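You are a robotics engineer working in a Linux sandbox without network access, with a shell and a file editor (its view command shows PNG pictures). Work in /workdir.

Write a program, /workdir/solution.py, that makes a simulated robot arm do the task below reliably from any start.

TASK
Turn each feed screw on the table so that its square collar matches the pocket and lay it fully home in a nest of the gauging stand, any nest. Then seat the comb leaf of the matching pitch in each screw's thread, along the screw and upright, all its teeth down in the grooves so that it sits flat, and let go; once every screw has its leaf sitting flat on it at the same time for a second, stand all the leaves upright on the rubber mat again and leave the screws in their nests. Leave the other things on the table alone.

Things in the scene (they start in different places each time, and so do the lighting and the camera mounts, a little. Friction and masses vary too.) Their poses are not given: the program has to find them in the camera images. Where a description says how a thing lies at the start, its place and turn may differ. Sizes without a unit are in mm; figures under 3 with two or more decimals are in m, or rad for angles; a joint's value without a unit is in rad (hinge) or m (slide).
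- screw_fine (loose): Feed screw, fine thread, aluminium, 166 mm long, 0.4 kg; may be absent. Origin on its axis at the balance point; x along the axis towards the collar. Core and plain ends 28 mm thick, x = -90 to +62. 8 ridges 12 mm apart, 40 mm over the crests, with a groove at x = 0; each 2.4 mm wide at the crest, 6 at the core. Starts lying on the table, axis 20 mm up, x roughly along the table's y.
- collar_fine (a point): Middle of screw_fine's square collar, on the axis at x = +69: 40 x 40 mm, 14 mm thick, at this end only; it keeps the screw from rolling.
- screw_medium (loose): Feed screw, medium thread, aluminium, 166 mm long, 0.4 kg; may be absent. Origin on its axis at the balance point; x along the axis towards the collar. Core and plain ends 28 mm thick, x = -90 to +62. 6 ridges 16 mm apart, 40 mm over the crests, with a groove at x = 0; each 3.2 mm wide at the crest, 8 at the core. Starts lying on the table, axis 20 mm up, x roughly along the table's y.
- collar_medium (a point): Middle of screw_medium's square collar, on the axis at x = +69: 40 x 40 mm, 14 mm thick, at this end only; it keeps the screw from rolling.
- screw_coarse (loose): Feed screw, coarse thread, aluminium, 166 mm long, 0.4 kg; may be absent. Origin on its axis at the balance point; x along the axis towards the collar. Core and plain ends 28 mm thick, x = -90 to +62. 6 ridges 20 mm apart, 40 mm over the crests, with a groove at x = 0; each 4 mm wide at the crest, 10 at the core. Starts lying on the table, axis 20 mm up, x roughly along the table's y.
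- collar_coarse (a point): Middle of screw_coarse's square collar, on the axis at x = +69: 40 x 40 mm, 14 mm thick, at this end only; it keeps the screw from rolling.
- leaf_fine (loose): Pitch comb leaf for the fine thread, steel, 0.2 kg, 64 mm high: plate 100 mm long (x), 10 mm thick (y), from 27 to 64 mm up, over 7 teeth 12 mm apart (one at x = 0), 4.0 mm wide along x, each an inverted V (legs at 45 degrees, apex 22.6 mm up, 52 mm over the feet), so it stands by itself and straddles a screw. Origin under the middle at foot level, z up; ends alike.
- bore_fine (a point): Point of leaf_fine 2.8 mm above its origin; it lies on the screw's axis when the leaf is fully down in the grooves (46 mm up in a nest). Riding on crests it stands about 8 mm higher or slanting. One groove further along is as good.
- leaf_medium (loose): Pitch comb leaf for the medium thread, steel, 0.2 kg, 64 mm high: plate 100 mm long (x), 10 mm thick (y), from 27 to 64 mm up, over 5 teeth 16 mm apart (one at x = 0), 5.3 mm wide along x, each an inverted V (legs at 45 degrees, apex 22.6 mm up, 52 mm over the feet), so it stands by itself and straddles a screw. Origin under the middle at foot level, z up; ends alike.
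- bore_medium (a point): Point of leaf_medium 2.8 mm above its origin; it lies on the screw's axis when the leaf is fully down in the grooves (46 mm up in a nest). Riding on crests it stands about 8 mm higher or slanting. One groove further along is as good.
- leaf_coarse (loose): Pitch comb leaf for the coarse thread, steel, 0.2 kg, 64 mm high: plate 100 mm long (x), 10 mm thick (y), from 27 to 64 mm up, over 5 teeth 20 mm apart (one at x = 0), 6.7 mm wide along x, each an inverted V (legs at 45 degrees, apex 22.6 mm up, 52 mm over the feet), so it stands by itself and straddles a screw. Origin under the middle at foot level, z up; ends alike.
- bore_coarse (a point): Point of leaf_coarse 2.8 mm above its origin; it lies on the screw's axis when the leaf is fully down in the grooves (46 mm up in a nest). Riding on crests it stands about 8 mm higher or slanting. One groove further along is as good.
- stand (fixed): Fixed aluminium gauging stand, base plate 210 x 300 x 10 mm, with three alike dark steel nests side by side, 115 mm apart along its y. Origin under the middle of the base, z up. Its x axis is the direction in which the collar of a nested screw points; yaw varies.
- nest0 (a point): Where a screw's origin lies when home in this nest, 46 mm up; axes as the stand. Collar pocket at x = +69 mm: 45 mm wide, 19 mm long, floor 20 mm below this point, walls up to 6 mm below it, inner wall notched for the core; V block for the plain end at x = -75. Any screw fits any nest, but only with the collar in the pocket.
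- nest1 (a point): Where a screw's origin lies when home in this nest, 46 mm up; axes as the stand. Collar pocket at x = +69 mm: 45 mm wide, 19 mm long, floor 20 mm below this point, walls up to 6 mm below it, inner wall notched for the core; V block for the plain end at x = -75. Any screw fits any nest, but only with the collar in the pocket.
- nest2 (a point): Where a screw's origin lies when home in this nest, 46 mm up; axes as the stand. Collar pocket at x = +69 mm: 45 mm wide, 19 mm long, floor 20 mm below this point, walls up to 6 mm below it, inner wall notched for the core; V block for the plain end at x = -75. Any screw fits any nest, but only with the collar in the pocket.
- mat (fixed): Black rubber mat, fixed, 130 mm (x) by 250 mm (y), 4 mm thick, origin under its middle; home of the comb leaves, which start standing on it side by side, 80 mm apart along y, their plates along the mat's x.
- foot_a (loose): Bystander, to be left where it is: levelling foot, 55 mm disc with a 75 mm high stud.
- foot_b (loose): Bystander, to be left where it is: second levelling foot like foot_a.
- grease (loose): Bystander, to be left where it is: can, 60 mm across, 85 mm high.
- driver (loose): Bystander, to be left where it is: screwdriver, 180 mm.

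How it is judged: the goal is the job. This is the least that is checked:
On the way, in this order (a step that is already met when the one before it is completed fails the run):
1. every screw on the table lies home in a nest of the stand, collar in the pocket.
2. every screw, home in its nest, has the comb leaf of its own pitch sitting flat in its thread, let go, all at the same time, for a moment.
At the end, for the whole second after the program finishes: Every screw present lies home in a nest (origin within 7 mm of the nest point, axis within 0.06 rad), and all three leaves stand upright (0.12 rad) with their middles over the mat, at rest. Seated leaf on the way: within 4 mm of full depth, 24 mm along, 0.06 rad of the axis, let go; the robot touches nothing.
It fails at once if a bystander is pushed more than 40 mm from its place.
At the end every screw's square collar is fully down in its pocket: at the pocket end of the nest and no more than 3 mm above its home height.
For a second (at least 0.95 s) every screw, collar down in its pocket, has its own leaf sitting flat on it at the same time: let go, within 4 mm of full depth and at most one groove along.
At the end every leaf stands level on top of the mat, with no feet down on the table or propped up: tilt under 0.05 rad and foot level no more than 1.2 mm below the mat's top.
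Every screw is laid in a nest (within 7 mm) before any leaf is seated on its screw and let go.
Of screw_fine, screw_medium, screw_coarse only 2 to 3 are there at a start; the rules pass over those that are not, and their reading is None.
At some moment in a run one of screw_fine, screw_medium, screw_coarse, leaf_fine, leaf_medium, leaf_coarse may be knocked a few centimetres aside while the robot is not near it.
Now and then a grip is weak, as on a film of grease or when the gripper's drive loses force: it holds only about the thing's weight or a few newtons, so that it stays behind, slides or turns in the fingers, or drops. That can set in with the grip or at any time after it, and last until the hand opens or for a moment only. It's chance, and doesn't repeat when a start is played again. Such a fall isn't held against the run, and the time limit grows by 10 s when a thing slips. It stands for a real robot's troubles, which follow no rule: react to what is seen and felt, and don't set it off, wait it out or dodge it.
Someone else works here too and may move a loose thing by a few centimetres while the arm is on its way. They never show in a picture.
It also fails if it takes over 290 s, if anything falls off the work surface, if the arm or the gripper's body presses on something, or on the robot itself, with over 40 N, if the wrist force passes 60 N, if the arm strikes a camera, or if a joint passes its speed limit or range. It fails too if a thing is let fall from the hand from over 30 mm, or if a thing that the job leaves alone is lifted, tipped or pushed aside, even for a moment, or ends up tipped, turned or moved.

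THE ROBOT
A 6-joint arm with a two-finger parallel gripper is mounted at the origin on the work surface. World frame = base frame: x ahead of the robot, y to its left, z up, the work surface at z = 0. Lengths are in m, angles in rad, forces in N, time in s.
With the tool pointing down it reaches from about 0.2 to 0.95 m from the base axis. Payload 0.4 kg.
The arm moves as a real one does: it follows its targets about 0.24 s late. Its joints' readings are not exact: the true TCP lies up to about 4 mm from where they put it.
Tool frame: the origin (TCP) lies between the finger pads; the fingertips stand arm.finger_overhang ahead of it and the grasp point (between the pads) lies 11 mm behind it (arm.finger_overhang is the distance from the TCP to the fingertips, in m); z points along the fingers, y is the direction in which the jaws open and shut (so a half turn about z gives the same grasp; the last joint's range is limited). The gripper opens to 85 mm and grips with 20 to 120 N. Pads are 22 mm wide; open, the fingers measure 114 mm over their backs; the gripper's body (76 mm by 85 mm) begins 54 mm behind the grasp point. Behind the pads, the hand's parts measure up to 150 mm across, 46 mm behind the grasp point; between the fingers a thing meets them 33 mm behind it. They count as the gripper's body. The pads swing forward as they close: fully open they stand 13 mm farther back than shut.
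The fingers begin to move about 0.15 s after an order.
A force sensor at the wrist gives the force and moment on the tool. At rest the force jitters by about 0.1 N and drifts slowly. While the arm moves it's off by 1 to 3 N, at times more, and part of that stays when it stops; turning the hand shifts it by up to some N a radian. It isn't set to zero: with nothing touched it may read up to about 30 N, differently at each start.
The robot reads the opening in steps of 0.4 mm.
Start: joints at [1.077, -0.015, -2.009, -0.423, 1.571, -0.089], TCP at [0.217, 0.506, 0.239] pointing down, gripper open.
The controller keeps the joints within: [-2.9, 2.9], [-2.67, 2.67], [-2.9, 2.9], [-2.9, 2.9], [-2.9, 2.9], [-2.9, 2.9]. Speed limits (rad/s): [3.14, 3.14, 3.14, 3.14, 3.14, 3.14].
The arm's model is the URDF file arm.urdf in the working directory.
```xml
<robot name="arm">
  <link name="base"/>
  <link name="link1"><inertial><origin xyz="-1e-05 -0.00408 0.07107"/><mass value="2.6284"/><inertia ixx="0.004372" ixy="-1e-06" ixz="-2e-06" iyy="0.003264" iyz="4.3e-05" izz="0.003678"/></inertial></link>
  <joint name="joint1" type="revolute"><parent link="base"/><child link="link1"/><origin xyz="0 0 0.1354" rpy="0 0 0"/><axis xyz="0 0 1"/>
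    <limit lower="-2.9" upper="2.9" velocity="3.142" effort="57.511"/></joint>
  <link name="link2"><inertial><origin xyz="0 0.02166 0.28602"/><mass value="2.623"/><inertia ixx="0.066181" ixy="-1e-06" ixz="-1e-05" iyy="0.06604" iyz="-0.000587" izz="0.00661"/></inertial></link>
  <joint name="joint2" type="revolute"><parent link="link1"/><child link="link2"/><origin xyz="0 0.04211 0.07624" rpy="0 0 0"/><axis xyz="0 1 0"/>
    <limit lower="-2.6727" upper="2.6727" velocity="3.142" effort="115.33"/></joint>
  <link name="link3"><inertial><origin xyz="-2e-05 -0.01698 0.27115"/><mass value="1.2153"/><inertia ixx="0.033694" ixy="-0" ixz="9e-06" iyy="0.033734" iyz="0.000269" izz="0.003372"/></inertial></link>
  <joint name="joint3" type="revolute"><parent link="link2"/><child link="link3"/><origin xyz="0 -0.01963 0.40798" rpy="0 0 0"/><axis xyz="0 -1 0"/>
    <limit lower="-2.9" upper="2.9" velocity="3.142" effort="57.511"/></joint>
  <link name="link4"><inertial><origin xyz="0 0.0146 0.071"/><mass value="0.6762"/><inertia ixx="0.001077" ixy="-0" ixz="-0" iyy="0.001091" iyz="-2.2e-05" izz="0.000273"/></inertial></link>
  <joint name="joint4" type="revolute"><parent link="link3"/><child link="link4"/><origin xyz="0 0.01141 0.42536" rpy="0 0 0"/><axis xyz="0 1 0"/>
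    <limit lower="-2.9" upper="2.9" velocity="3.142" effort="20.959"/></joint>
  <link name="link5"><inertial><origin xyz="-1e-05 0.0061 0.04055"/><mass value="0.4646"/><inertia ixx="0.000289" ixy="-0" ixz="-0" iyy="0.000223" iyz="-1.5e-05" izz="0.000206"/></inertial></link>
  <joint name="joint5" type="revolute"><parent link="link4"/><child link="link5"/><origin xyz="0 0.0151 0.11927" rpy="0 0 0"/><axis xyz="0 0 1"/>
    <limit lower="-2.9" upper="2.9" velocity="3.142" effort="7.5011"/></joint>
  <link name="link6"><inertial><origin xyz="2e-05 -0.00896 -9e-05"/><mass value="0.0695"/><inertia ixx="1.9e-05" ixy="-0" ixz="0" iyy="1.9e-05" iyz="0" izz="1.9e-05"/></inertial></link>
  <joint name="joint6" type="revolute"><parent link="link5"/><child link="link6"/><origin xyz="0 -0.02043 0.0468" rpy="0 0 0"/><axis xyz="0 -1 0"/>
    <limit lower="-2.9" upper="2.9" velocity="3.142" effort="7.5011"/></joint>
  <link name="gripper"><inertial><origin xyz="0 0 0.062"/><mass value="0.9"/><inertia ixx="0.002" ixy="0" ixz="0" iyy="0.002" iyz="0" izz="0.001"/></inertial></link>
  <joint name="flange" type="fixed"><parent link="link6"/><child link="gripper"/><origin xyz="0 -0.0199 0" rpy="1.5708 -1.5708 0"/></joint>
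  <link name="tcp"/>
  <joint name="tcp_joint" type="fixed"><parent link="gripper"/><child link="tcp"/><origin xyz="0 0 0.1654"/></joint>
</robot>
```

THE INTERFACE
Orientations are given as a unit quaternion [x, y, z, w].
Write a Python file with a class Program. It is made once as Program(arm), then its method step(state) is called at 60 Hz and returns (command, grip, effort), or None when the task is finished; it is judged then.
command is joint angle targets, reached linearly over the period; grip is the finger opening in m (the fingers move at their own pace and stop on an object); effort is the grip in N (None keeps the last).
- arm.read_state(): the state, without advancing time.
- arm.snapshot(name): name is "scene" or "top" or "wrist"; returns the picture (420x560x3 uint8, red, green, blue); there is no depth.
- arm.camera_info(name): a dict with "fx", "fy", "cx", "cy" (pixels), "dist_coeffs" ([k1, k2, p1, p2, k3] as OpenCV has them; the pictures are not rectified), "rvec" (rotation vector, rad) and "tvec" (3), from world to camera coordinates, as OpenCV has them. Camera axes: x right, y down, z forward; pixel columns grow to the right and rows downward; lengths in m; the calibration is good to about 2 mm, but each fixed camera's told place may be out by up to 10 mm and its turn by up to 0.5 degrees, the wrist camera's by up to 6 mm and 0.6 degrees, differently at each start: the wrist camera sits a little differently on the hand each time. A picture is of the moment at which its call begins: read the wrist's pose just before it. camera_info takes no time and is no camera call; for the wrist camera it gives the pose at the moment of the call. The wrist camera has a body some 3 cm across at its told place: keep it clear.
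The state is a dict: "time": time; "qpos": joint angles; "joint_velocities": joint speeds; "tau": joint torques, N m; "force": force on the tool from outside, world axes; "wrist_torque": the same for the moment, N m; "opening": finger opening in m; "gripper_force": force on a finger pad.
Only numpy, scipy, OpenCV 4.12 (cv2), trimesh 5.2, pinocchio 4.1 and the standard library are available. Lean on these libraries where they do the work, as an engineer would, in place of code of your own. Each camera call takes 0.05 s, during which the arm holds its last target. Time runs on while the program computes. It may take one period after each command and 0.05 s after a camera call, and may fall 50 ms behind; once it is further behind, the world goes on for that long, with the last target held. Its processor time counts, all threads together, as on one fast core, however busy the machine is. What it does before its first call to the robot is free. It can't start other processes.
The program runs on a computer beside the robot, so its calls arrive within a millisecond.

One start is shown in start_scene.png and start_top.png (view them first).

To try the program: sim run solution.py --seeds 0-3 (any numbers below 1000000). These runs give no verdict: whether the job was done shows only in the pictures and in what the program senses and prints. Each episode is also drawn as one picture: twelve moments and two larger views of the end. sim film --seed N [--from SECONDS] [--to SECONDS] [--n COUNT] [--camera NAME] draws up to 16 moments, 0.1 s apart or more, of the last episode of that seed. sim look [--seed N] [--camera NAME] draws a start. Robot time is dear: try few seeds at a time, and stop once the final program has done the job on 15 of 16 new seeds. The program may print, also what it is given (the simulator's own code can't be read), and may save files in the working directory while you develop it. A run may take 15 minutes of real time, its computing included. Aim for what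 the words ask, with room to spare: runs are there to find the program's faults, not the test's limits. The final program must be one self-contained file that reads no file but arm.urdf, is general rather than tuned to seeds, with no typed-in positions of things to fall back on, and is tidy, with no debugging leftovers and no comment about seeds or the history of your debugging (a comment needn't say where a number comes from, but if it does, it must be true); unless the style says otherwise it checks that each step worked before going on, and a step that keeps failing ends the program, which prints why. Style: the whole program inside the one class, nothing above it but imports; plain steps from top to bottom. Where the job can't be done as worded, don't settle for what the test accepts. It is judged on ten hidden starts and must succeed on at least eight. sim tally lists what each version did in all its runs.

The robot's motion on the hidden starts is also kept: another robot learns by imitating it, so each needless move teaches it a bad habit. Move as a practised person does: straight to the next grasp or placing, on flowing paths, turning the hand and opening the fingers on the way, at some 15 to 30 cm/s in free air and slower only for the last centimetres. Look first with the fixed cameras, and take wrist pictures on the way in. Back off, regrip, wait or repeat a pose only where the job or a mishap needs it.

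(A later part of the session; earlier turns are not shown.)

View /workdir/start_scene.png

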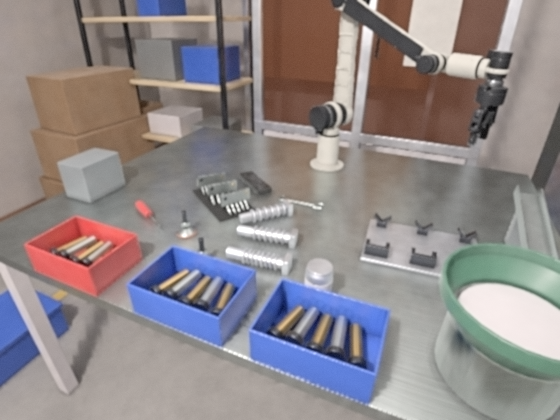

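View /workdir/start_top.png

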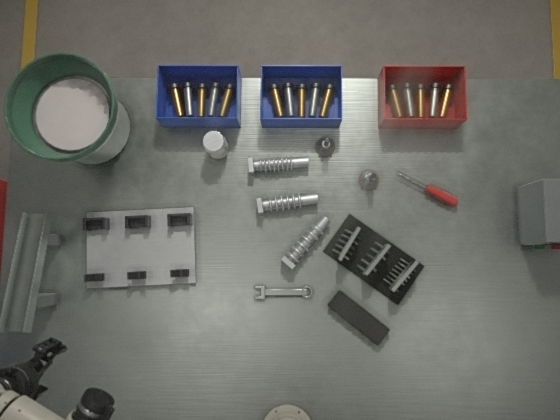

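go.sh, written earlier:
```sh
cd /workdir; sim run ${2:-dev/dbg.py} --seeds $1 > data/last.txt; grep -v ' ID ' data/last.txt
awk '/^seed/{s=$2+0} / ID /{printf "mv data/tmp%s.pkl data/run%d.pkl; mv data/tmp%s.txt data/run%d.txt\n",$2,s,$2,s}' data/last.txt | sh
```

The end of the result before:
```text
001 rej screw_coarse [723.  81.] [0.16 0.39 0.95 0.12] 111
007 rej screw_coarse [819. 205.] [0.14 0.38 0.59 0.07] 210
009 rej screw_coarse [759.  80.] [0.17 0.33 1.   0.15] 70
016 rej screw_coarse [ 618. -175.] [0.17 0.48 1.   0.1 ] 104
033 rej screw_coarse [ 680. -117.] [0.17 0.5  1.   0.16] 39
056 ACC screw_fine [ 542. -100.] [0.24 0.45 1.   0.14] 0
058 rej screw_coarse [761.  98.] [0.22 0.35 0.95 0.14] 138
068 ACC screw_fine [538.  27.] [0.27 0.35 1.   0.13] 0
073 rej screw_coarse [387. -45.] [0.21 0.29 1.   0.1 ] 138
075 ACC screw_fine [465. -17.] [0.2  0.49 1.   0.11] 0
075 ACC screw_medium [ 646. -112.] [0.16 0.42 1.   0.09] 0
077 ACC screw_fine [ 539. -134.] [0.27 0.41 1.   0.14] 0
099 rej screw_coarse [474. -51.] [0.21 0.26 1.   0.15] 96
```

```bash
cd /workdir && time sh dev/go.sh 1,5,9,26
```

```text
seed 1: ran (56.06 s, 0.16 s of it while the program computed)
  peaks (forces smoothed over 0.04 s; joint_speed as a share of its limit): {'wrist_N': 10.98, 'joint_speed': 0.72}; upsets: ['leaf_fine knocked at 42.7 s']
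  printed:
    0.5 s: found screw_fine, screw_medium
    7.2 s: screw_medium has shifted in the fingers
    34.4 s: every screw has its leaf sitting flat on it
    48.6 s: leaf_fine has been moved
    54.6 s: done: the screws are in their nests and the leaves stand on the mat
seed 5: ran (102.63 s, 3.58 s of it while the program computed)
  peaks (forces smoothed over 0.04 s; joint_speed as a share of its limit): {'wrist_N': 21.81, 'joint_speed': 0.72}; upsets: ['leaf_coarse knocked at 60.2 s']
  printed:
    0.8 s: found screw_medium, screw_coarse, screw_fine
    51.7 s: leaf_fine has left its place
    56.8 s: every screw has its leaf sitting flat on it
    63.0 s: leaf_coarse has left its place
    71.3 s: leaf_coarse is hemmed in: the hand met something
    83.3 s: leaf_coarse has been set straight
    89.3 s: leaf_coarse has shifted in the fingers
    101.2 s: done: the screws are in their nests and the leaves stand on the mat
seed 9: ran (50.77 s, 0.27 s of it while the program computed)
  peaks (forces smoothed over 0.04 s; joint_speed as a share of its limit): {'wrist_N': 10.74, 'joint_speed': 0.68}; upsets: ['screw_fine was moved 22 mm at 3.0 s', 'leaf_coarse knocked at 41.8 s']
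  printed:
    0.7 s: found screw_medium, screw_fine
    8.7 s: screw_fine has been moved
    34.8 s: every screw has its leaf sitting flat on it
    49.4 s: done: the screws are in their nests and the leaves stand on the mat
seed 26: ran (57.18 s, 0.32 s of it while the program computed)
  peaks (forces smoothed over 0.04 s; joint_speed as a share of its limit): {'wrist_N': 11.42, 'joint_speed': 0.73}
  printed:
    0.7 s: found screw_medium, screw_fine
    38.8 s: every screw has its leaf sitting flat on it
    48.7 s: leaf_fine has been moved
    55.8 s: done: the screws are in their nests and the leaves stand on the mat
seed 1 drawn, picture: /workdir/pics/film_128_1.png
seed 5 drawn, picture: /workdir/pics/film_128_5.png
seed 9 drawn, picture: /workdir/pics/film_128_9.png
seed 26 drawn, picture: /workdir/pics/film_128_26.png
4 run

real	5m14.541s
user	0m0.075s
sys	0m0.023s
```

View /workdir/pics/film_128_5.png

```bash
cd /workdir && awk '$1>46' data/run5.txt | grep -v ' hunt ' | cut -c1-200; echo; awk '$1>42' data/run26.txt | cut -c1-200; echo; awk '$1>40' data/run9.txt | cut -c1-200
```

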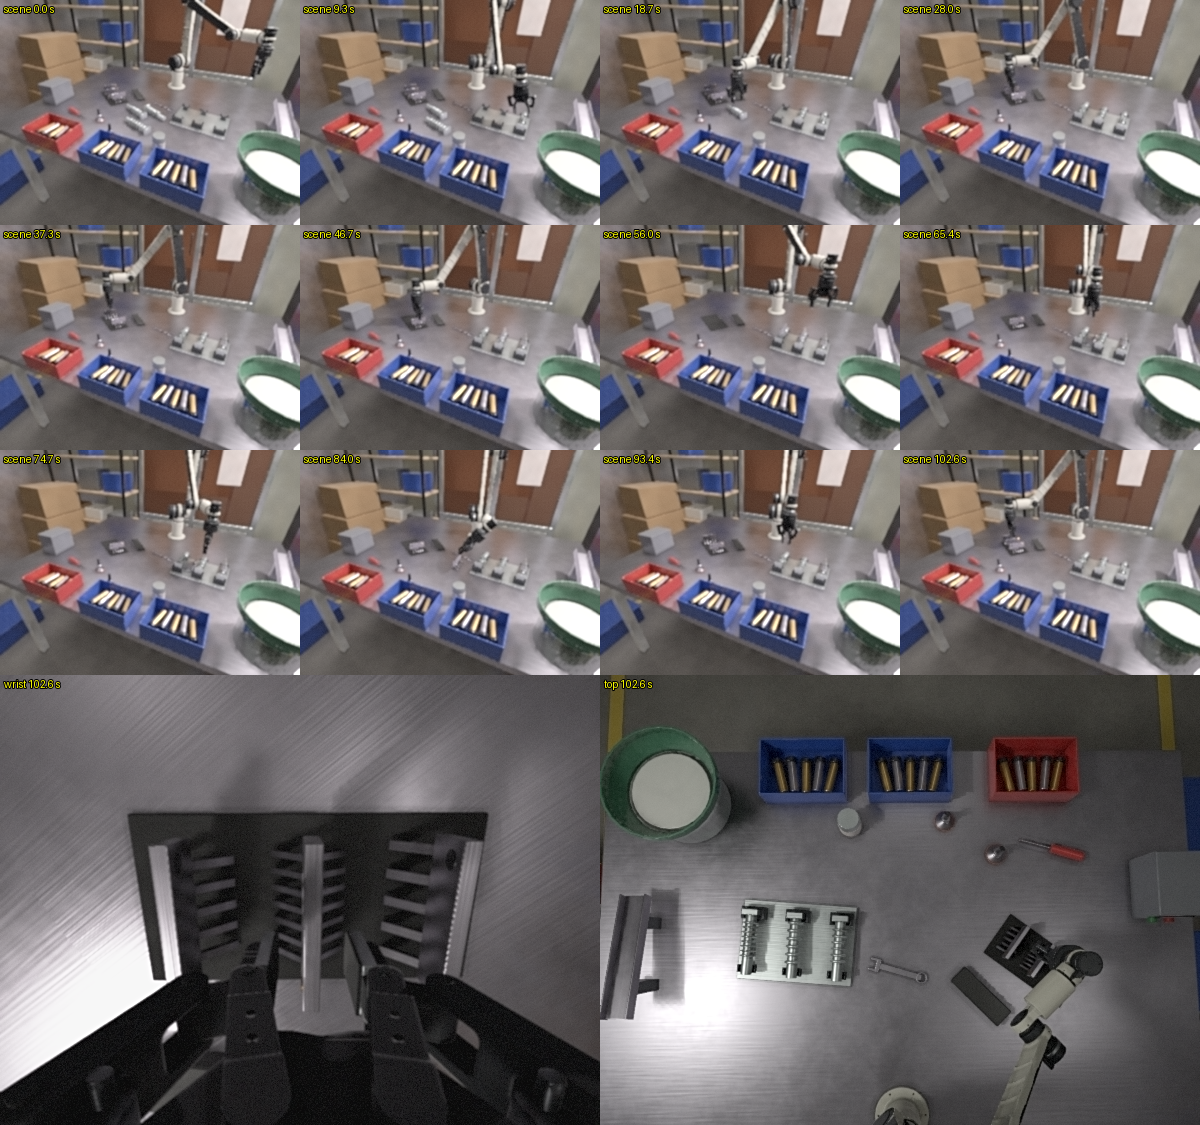

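```text
46.18 #37 spot leaf_medium 0.02 [ 0.   0.  -0.1  3.5  0.5  7.2] 0.87 0.87 0.99 z 2.39
48.05 #38 grip leaf_medium [-0.2  0.2 -0.2  2.   6.3 -3. ] 0.73 0.46
48.78 #39 grip leaf_medium [-0.4  0.  -0.  -0.2 -2.8 -2.1] 0.74 0.47
49.52 #40 grip leaf_medium [ 0.3  0.  -0.2 -1.1  4.8 -0.1] 0.63 0.46
49.58 #41 grip leaf_medium [-0.1  0.1 -0.2  0.9  2.2  1.5] 0.63 0.46
49.58 #41 spot stand 0.00 [ 0.4 -0.1  0.5 -2.2 -0.4  0.3] 0.73 0.73 0.48 z 0.05
49.65 #41 spot screw_medium 0.00 [ 0.3 -0.   0.   0.4 -0.3  1.9] 0.80 0.80 0.70 z 45.89
49.92 #42 grip leaf_medium [-0.3 -0.   0.1  1.2 -2.9  0.4] 0.55 0.47
49.98 #42 spot screw_medium 0.00 [-0.2  0.   0.1 -0.2 -0.6  0.2] 0.84 0.84 0.56 z 46.03
51.53 #42 down leaf_medium [ 0.8 -0.1 -2.5  0.4 -2.1 -0.9]
51.70 #43 top leaf_fine True 0.29 0.18 0.08 [ 2.2 -1.8]
51.70 #43 ** leaf_fine has left its place
52.15 #44 spot leaf_medium 0.01 [ 0.7 -0.3 -0.2 -7.7 -2.1 -7.3] 0.28 0.28 0.74 z 43.03
54.52 #45 hunted [ 475.4  304.3   47.7 1460.7   75.  1221.5] 0.43 0.85 0.39 (0.005, 0.005, 0.005, 0.05, 0.05, 0.05)
55.74 #46 hunted [457.6 390.9  42.5 -85.1  -0.1  16.8] 0.59 1.00 1.06 (0.002, 0.0005, 0.0004, 0.02, 0.004, 0.008)
56.81 #48 spot leaf_fine 0.01 [ 0.   0.9 -0.1 14.3 -0.5  0.2] 0.64 0.64 1.00 z 42.42
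56.83 #48 top leaf_medium True 0.30 0.66 0.19 [-0.  0.] 0.30 [-0.  0.  0.  0.  0.  0.]
56.84 #48 spot leaf_coarse 0.01 [-0.1  0.3 -0.2 -5.9 -0.9  2.7] 0.69 0.69 1.00 z 42.73
56.84 #48 ** every screw has its leaf sitting flat on it
56.84 #48 plan leaf_medium mat 1.26 [437.5 159.1  85.  -87.8   0.    0. ] 19.62
57.69 #49 spot leaf_medium 0.06 [-0.1  0.5 -0.2 -0.2 -2.   0.3] 0.65 0.65 0.83 z 42.81
58.12 #50 spot leaf_medium 0.02 [ 0.5 -0.4 -0.1  1.4 -0.8  1. ] 0.48 0.48 0.99 z 42.70
61.39 #51 grip leaf_medium [-0.6 -0.1 -0.3 -2.2 -3.2 -2.2] 0.62 0.46
61.39 #51 spot mat 0.00 [ 0.5  0.2 -0.5  1.8 -0.3  3.8] 1.02 1.02 0.71 z -2.01
62.74 #51 down leaf_medium [-0.2  0.1  1.4 -1.7 -3.8 -1.6]
62.91 #52 top screw_medium False 0.33 0.64 0 [-0. -0.] 0.33 [-0. -0.  0.  0. -0.  0.]
62.94 #52 top leaf_fine True 0.29 0.21 0.07 [ 0.2 -2. ]
62.98 #52 top leaf_coarse True 0.10 0.62 0.26 [-0.5  6. ] 0.22 [ 8.7 -7.3 -0.1 -0.   0.  -0. ]
62.98 #52 ** leaf_coarse has left its place
63.33 #53 spot leaf_medium 0.01 [-0.4  0.1 -0.1  2.2  2.1 -4.9] 0.82 0.82 0.77 z 1.79
67.28 #54 hunted [ 443.1  248.7   33.4   -8.3   -5.8 1916.5] 0.60 1.00 0.60 (0.004, 0.004, 0.001, 0.01, 0.008, 0.05)
67.28 #54 plan leaf_coarse table 6.03 [  442.9   232.1    44.9 -1575.7   516.5     6.7] 8.96
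69.27 #55 spot leaf_coarse 0.06 [-0.4 -0.4 -0.7 -2.5 -1.5 -7.2] 0.71 0.71 1.00 z 33.23
69.63 #56 spot leaf_coarse 0.02 [ 0.1  0.4 -0.6  1.9  0.1  7.8] 0.38 0.38 1.00 z 33.82
71.30 #56 ** leaf_coarse is hemmed in: the hand met something
72.48 #57 hunted [422.  223.9  22.3 125.  123.3 781.8] 0.47 0.87 0.41 (0.01, 0.01, 0.01, 0.2, 0.2, 0.1)
74.45 #58 hunted [ 443.5  249.8   35.6   -0.9  -16.5 1920.6] 0.65 1.00 0.65 (0.004, 0.004, 0.001, 0.01, 0.008, 0.05)
74.45 #58 plan leaf_coarse table 5.10 [  443.3   233.4    47.2 -1558.6   670.5    21. ] 8.38
76.53 #59 spot leaf_coarse 0.06 [ -0.3  -1.9  -0.4  -1.3   2.5 -11.5] 0.58 0.58 1.00 z 33.98
76.90 #60 spot leaf_coarse 0.02 [  0.    0.4  -0.   -1.9  -5.  -10.2] 0.45 0.45 1.00 z 34.37
81.42 #61 grip leaf_coarse [ 0.   0.4 -2.1  0.9  0.2  0.3] 0.81 0.83
82.83 #61 down leaf_coarse [ 0.3  0.2  0.4 -2.  -5.1  0.3]
83.03 #62 top screw_coarse False 0.37 0.55 0 [ 0.3 -4. ] 0.35 [ 0.  0.  0. -0.  0.  0.]
83.08 #62 top leaf_fine True 0.29 0.21 0.07 [ 0.2 -2. ]
83.13 #62 top leaf_medium False 0.60 0.83 0.07 [-1.2  1.6] 0.60 [-1.2  1.6 -0.   0.  -0.  -0. ]
83.28 #62 ** leaf_coarse has been set straight
83.28 #62 plan leaf_coarse mat 2.55 [495.8  -3.4  41.3   0.   -0.    0. ] 77.13
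84.82 #63 spot leaf_coarse 0.06 [  4.6  26.6  -5.7  35.5  -3.3 -15.1] 0.61 -0.10 0.88 z -6.41
85.38 #64 spot leaf_coarse 0.02 [ -1.6  -2.2  -6.8 -15.8 -14.5   3.1] 0.59 0.58 0.96 z -13.34
89.03 #65 grip leaf_coarse [-0.4 -0.6  0.2  0.7  2.1 -0.3] 0.23 0.45
89.35 #65 slid? [ -6.6  -0.5  10.   -1.2 117.5   0.4] 0.49 0.24
89.35 #65 ** leaf_coarse has shifted in the fingers
89.37 #65 spot mat 0.00 [-1.  -0.4  0.2 -0.8  0.3 -3.8] 1.11 1.11 0.86 z -1.83
90.32 #65 down leaf_coarse [-0.5  0.9  4.7  0.9 -3.6 -3.6]
90.50 #66 top screw_medium False 0.33 0.56 0 [ 0.3 -4. ] 0.32 [-0.  0.  0.  0. -0.  0.]
90.58 #66 top screw_coarse False 0.36 0.53 0 [ 0.3 -4. ] 0.33 [-0.  0.  0. -0.  0.  0.]
90.65 #66 top leaf_fine True 0.29 0.21 0.07 [ 0.2 -2. ]
90.72 #66 top leaf_medium False 0.59 0.82 0.07 [-1.2  1.6] 0.58 [-1.2  1.6 -0.   0.  -0.  -0. ]
90.93 #67 spot leaf_coarse 0.01 [ -2.4   0.9   0.1   5.   -8.3 -18.6] 0.88 0.88 0.72 z 2.31
90.93 #67 plan leaf_fine mat 1.31 [457.7 391.7  84.4 -84.9   0.    0. ] 18.68
94.20 #68 spot leaf_fine 0.06 [ -0.1  -1.4  -0.3 -15.5  -0.5   4.7] 0.51 0.51 0.80 z 42.05
94.55 #69 spot leaf_fine 0.02 [-0.4 -0.7 -0.1 -8.5 -0.4 -5.2] 0.32 0.32 0.98 z 41.96
98.78 #70 grip leaf_fine [-0.6 -0.3 -0.1 -2.1 -5.  -0.7] 0.79 0.46
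98.85 #70 spot mat 0.00 [  0.7  -0.9  -3.7 -19.5  -3.1  -2. ] 0.97 0.97 1.00 z -5.53
100.12 #70 down leaf_fine [-0.5 -0.   4.1 38.9  2.6  0.3]
100.28 #71 top screw_medium False 0.33 0.57 0 [ 0.3 -4. ] 0.32 [-0.  0.  0.  0. -0.  0.]
100.32 #71 top screw_coarse False 0.37 0.54 0 [ 0.3 -4. ] 0.34 [ 0. -0.  0. -0.  0.  0.]
100.37 #71 top screw_fine False 0.21 0.37 0 [ 0.5 -6. ]
100.42 #71 top leaf_medium False 0.55 0.85 0.08 [-0. -0.] 0.55 [-0. -0.  0.  0. -0. -0.]
100.75 #72 spot leaf_fine 0.01 [ 0.1 -0.3  0.4  7.9 -2.9 -1.9] 0.64 0.64 0.79 z -1.12
101.15 #72 ** done: the screws are in their nests and the leaves stand on the mat

43.25 #30 grip leaf_medium [ 0.1 -0.2 -0.3  1.9 -7.7 -1.6] 0.79 0.50
43.25 #30 spot mat 0.00 [-0.4 -4.9 -3.7 -1.1 -1.5 -0.5] 0.92 0.92 0.99 z -5.48
44.52 #30 down leaf_medium [-0.6 -0.4  3.3  0.5  3.3  0.6]
44.70 #31 top screw_medium False 0.38 0.53 0 [-0.  0.] 0.37 [-0.  0.  0. -0. -0. -0.]
44.75 #31 top leaf_fine True 0.24 0.44 0.16 [0.2 2. ] 0.22 [ 0.2  2.   0.1  0.  -0.  -0. ]
45.13 #32 spot leaf_medium 0.01 [ 1.8 -0.4  0.4 -1.  -3.5 -6.6] 0.87 0.87 0.82 z -1.06
45.13 #32 plan leaf_fine mat 1.48 [491.8 362.2  84.6  86.8  -0.    0. ] 19.37
48.22 #33 spot leaf_fine 0.06 [ 3.  11.9  0.4  2.5  0.4  0.1] 0.21 0.04 0.89 z 42.68
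48.67 #34 spot leaf_fine 0.02 [ -4.4 -12.2  -0.4 -13.3  -2.7  10.3] 0.50 0.35 0.98 z 42.60
48.67 #34 ** leaf_fine has been moved
48.67 #34 plan leaf_fine mat 0.79 [490.4 361.8  84.6  97.3  -0.    0. ] 19.72
49.20 #35 spot leaf_fine 0.06 [-0.3 -1.1 -0.3  0.4 -2.2 -3. ] 0.53 0.53 0.91 z 42.30
49.33 #36 spot leaf_fine 0.02 [ 0.1  0.3 -0.3  4.  -2.3 -4.4] 0.51 0.51 0.95 z 42.00
53.47 #37 grip leaf_fine [ 0.1  0.1 -0.4 -0.6 -7.  -3.6] 0.68 0.51
53.47 #37 spot mat 0.00 [ 0.2  5.3  1.2  2.8 -0.6 -3.1] 0.94 0.94 0.72 z -4.25
54.75 #37 down leaf_fine [-0.4 -0.1  2.8 -4.5  4.  -1.4]
54.93 #38 top screw_medium False 0.38 0.51 0 [0. 0.] 0.37 [ 0.  0. -0. -0. -0. -0.]
54.98 #38 top screw_fine False 0.33 0.50 0 [0.2 2. ] 0.32 [ 0.2  2.  -0.   0.  -0.  -0. ]
55.32 #39 spot leaf_fine 0.01 [ 0.6  0.2  0.3 -3.1 -2.3 -7.1] 0.83 0.83 0.80 z -0.17
55.78 #39 ** done: the screws are in their nests and the leaves stand on the mat

40.06 #31 top screw_fine False 0.28 0.49 0 [-0.2 -2. ] 0.28 [-0.2 -2.   0.  -0.   0.   0. ]
40.08 #31 top leaf_medium True 0.30 0.35 0.12 [0. 0.] 0.32 [ 0.  0.  0. -0.  0. -0.]
40.11 #31 top leaf_coarse False 0.67 0.89 0.11 [-0.9  1.8] 0.67 [-0.9  1.8  0.   0.   0.   0. ]
40.49 #32 spot leaf_fine 0.01 [-0.3  0.2 -0.2 12.6  0.   5.6] 0.76 0.76 0.78 z 2.61
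40.49 #32 plan leaf_medium mat 1.31 [503.6 335.   84.7 115.3  -0.    0. ] 19.30
42.67 #33 spot leaf_medium 0.06 [-0.   0.7  0.1 -9.6 -1.5  1.4] 0.68 0.68 0.82 z 42.77
43.01 #34 spot leaf_medium 0.02 [-0.8 -0.6 -0.3 13.5 -3.6 -6.9] 0.61 0.61 0.98 z 42.53
46.83 #35 grip leaf_medium [ -0.8   0.   -0.2  -2.8 -10.1  -0.5] 0.63 0.46
46.83 #35 spot mat 0.00 [-0.4  0.8  1.2  6.4  3.3 -0.4] 1.04 1.04 0.92 z -0.96
48.38 #35 down leaf_medium [-0.3  0.   0.  10.5 -9.   0.2]
48.54 #36 top screw_medium False 0.27 0.46 0 [-0.5 -4. ] 0.27 [-0.5 -4.   0.  -0.  -0.  -0. ]
48.58 #36 top screw_fine False 0.28 0.48 0 [-0.2 -2. ] 0.28 [-0.2 -2.   0.  -0.   0.   0. ]
48.61 #36 top leaf_fine False 0.50 0.81 0.12 [-3.6  2.7] 0.50 [-3.6  2.7 -0.  -0.  -0.   0. ]
48.94 #37 spot leaf_medium 0.01 [-0.9  0.3 -0.3  7.4  5.2 -8.3] 0.76 0.76 0.80 z 2.76
49.41 #37 ** done: the screws are in their nests and the leaves stand on the mat
```

```bash
cd /workdir && cat dev/show.py; python3 dev/show.py 5 63 64 65 68 69 70 && cp pics/a.png pics/b.png; python3 dev/show.py 26 30 33 34 35
```

View /workdir/pics/b.png

View /workdir/pics/a.png

View /workdir/pics/film_128_9.png

```text
exec(open('/workdir/dev/tv.py').read())
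pics,log=load(sys.argv[1]);ims=[]
for k in map(int,sys.argv[2:]):
    v=V(pics[k]);n=pics[min(k+1,len(pics)-1)];it=[]
    for nm,p in n['poses'].items():
        if pics[k]['held'] and nm==pics[k]['held'][0]: p=v.hand@(n['held'] or pics[k]['held'])[1]
        if p is not None: it.append((T[nm].shape,p))
    im=draw(v,it,1.5);cv2.putText(im,str(k),(5,25),0,.8,(0,255,255),2);ims.append(im)
mont(ims,2)
```

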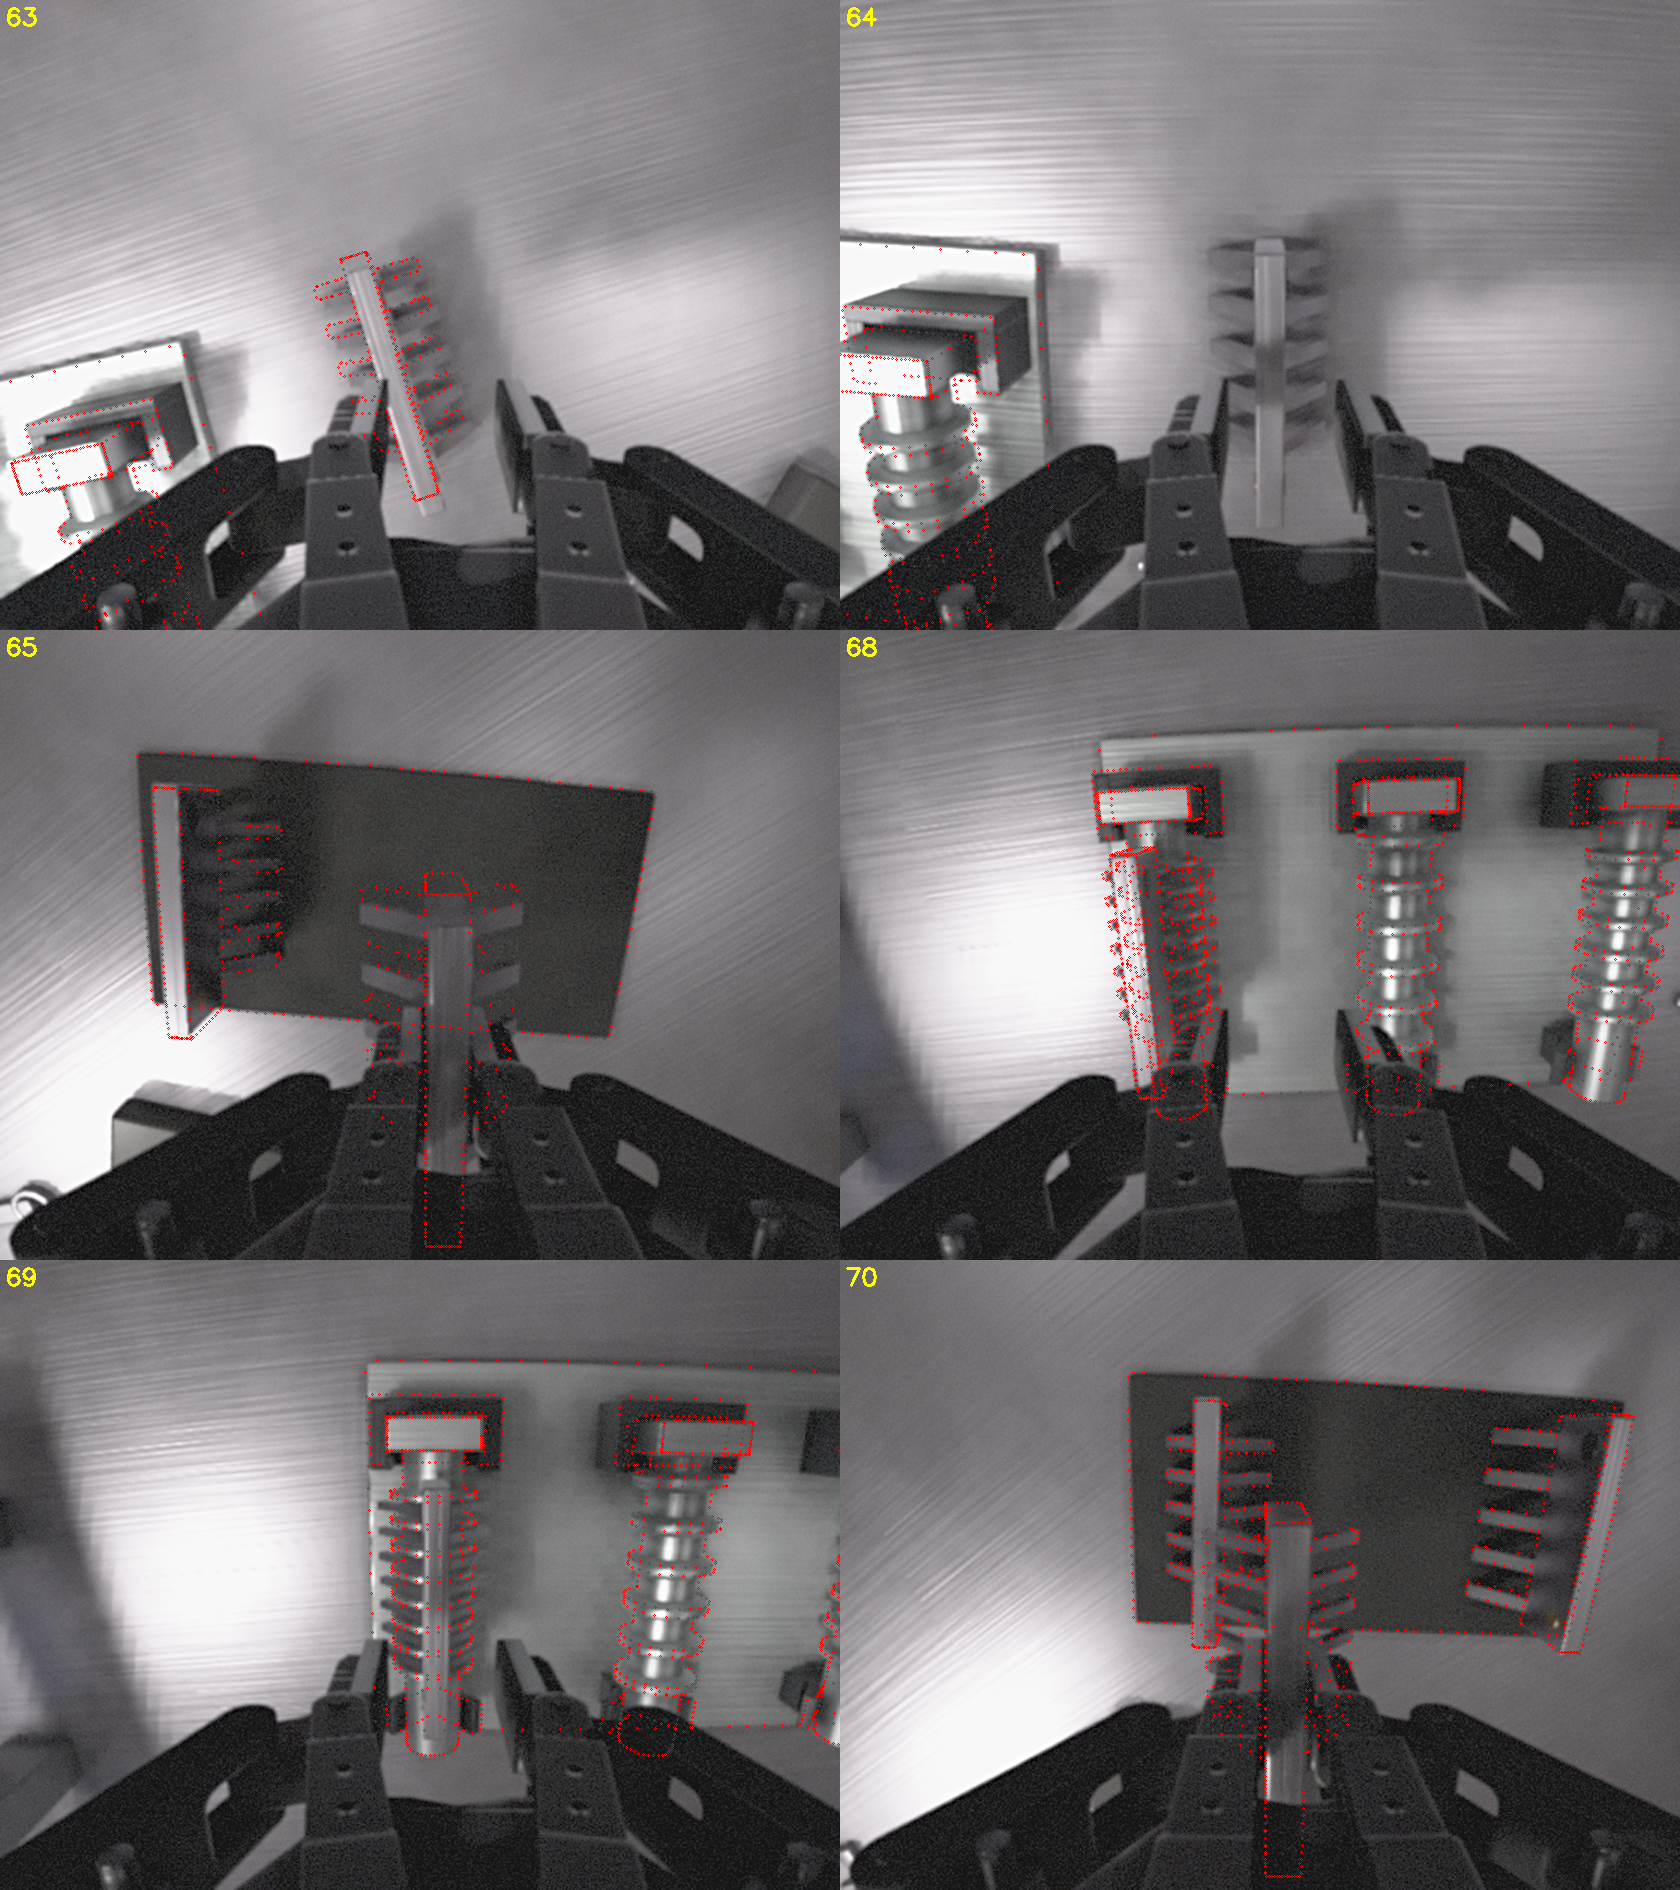

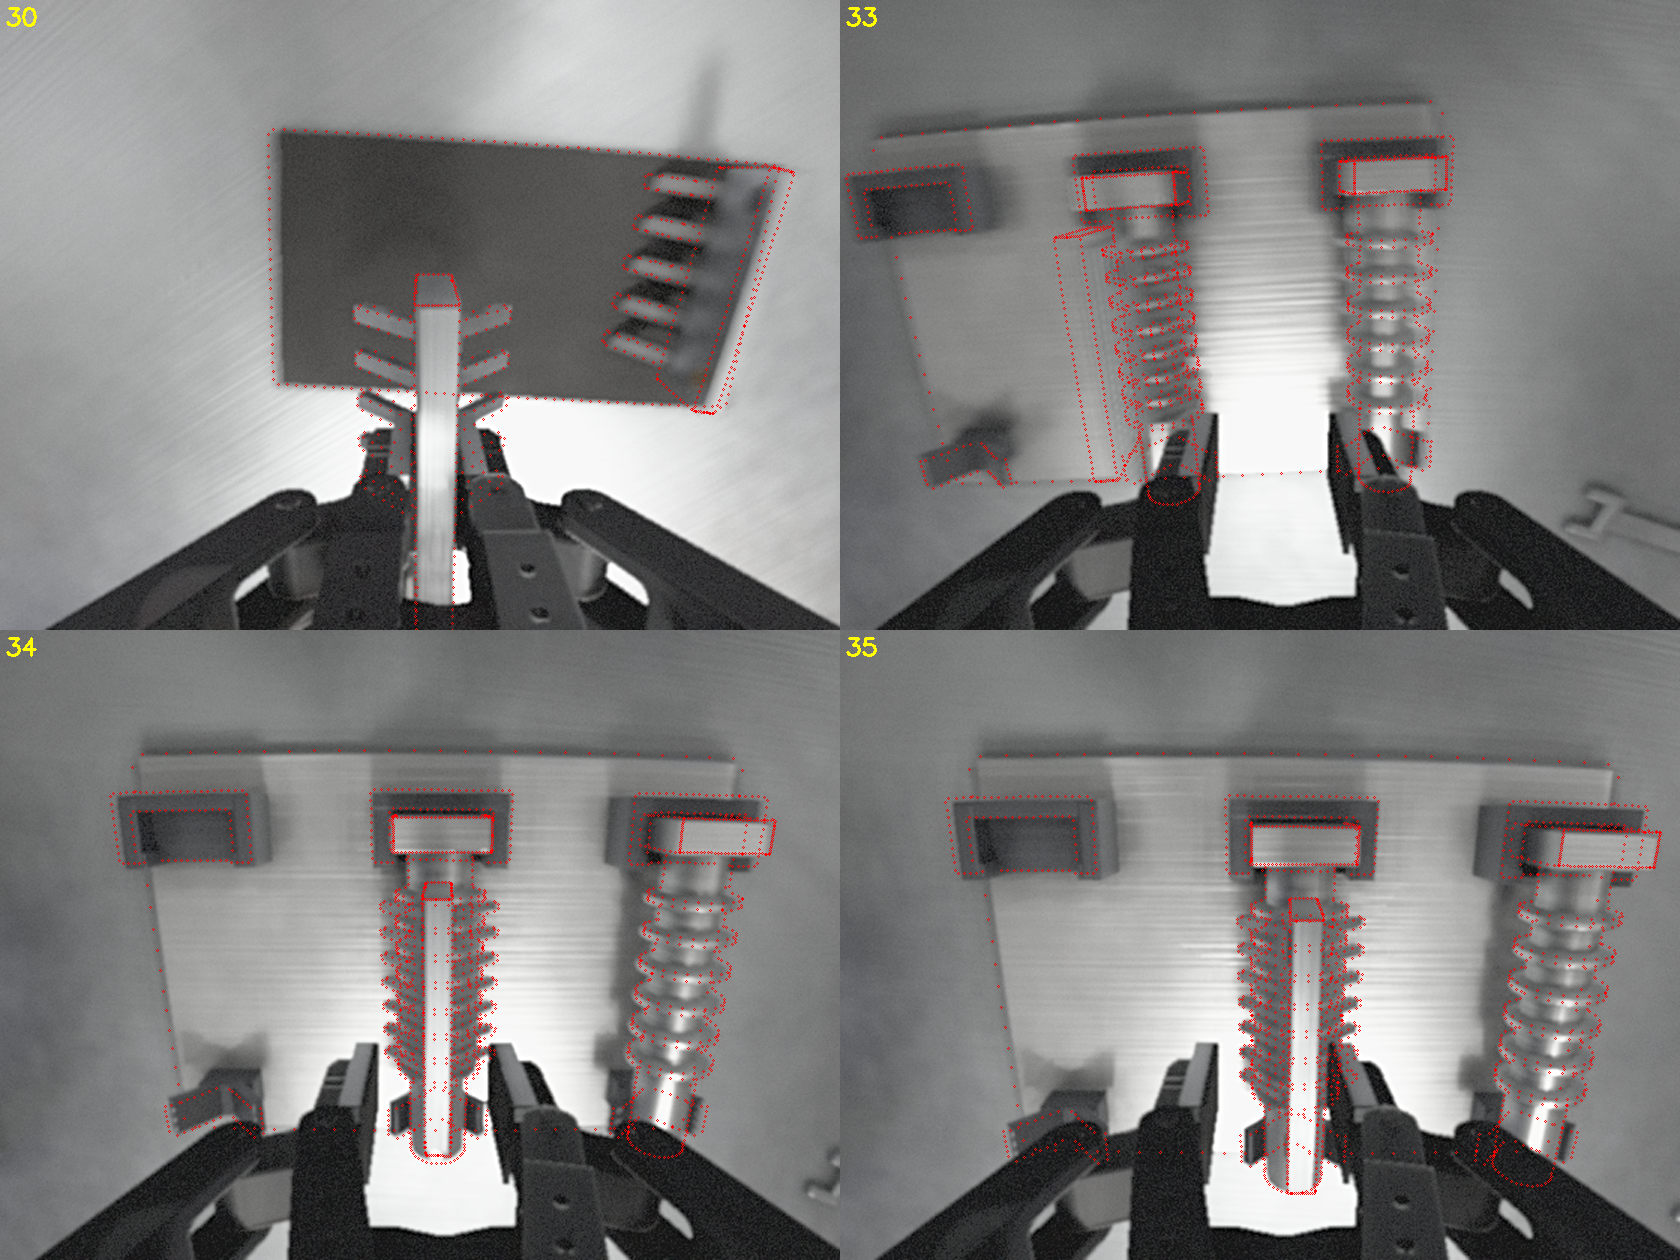

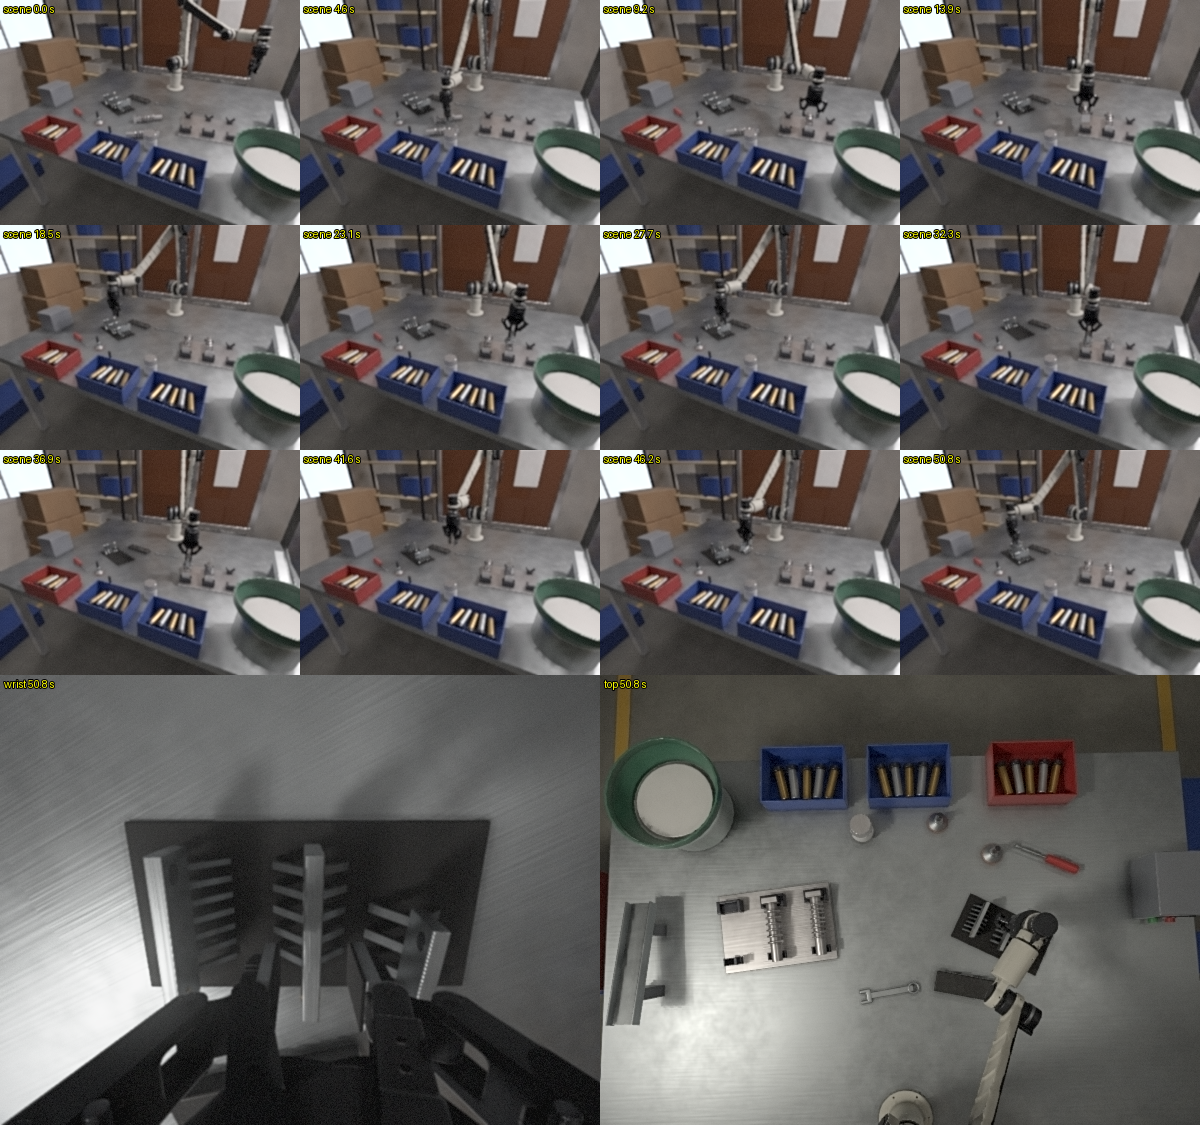

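```bash
cd /workdir && cat > dev/t14.py <<'E'
exec(open('/workdir/dev/tv.py').read())
pics,log=load(5);ims=[]
t=T['leaf_coarse'];p0=pics[64]['poses']['leaf_coarse'].copy();print(pr(pics[63]['poses']['leaf_coarse']),pr(p0))
for k in (63,64):
  v=V(pics[k])
  for sp in (P.FLAT,P.RESTING):
    r=[]
    for dx in np.arange(-12,13,3):
        g=P.frame(*p0[:2,3],-.0007,P.heading(p0))@P.frame(x=dx/1000)
        f=run(P.fit(v,t.shape,g,sp));r.append(f);print(k,dx,pr(f.pose),round(f.score,2))
    ims.append(draw(v,[(t.shape,max(r,key=lambda f:f.score).pose)],3)[420:1100,500:1200])
mont(ims,2)
E
python3 dev/t14.py
```

View /workdir/pics/a.png

```text
[495.76  -3.39  -0.72   0.    -0.     0.  ] [500.38  23.22  -6.41  35.51  -3.   -15.15]
63 -12 [487.72  22.89  -1.28  34.26   0.8  -17.76] 0.54
63 -9 [494.7   20.57  -2.11   2.92  -5.91 -12.86] 0.65
63 -6 [494.72  20.49  -2.06   1.93  -6.12 -13.  ] 0.66
63 -3 [494.73  20.48  -2.04   1.72  -6.34 -13.08] 0.66
63 0 [500.94  22.93  -1.69  37.67   0.79 -16.84] 0.53
63 3 [500.99  22.93  -1.67  37.63   0.78 -17.08] 0.54
63 6 [507.51  22.48  -1.41  32.64  -2.23 -16.24] 0.54
63 9 [507.61  22.46  -1.31  32.28  -1.7  -16.88] 0.52
63 12 [507.63  22.46  -1.29  32.34  -1.81 -17.01] 0.51
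63 -12 [494.84  20.32  -1.02   0.74  -3.58 -12.81] 0.64
63 -9 [494.86  20.29  -1.02   0.48  -3.66 -12.85] 0.64
63 -6 [494.87  20.29  -1.01   0.43  -3.73 -12.88] 0.65
63 -3 [494.88  20.29  -1.01   0.41  -3.82 -12.93] 0.64
63 0 [501.36  20.49  -0.87   3.84  -0.22 -15.43] 0.47
63 3 [501.4   20.56  -0.87   4.45  -0.38 -16.43] 0.48
63 6 [502.19  20.26  -0.86   1.35  -1.38 -17.58] 0.47
63 9 [507.69  20.58  -0.81   5.38  -0.6  -13.41] 0.49
63 12 [507.73  20.55  -0.8    5.15  -0.59 -13.98] 0.47
64 -12 [487.41  20.5   -0.89   2.92   2.26 -12.81] 0.4
64 -9 [494.27  20.07  -1.81  -2.23  -8.36 -11.95] 0.58
64 -6 [494.3   20.07  -1.78  -2.31  -8.66 -11.92] 0.58
64 -3 [494.36  20.05  -1.67  -2.52  -7.05 -11.87] 0.58
64 0 [499.9   20.55  -1.8    6.17 -12.66  -9.39] 0.41
64 3 [501.46  20.19  -1.53   0.51   9.53 -12.71] 0.45
64 6 [501.9   19.98  -1.73  -2.59   4.93 -12.42] 0.44
64 9 [506.87  20.43  -1.08   5.12  -2.7  -10.45] 0.35
64 12 [515.08  19.76  -0.55  -3.72   3.32 -12.76] 0.36
64 -12 [487.52  20.39  -0.75   1.1    0.77 -12.76] 0.4
64 -9 [494.44  20.17  -0.91  -0.55  -3.95 -11.63] 0.56
64 -6 [494.45  20.17  -0.89  -0.59  -3.9  -11.64] 0.56
64 -3 [494.55  20.14  -0.95  -0.95  -1.57 -11.79] 0.55
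64 0 [499.84  20.35  -0.94   2.77  -6.66  -8.66] 0.39
64 3 [501.85  20.17  -0.83   0.34   4.11 -12.27] 0.44
64 6 [502.1   20.11  -0.85  -0.61   2.59 -12.91] 0.41
64 9 [506.88  20.25  -0.78   2.03  -1.18 -10.32] 0.35
64 12 [515.04  19.87  -0.67  -1.76   1.35 -12.77] 0.36
```

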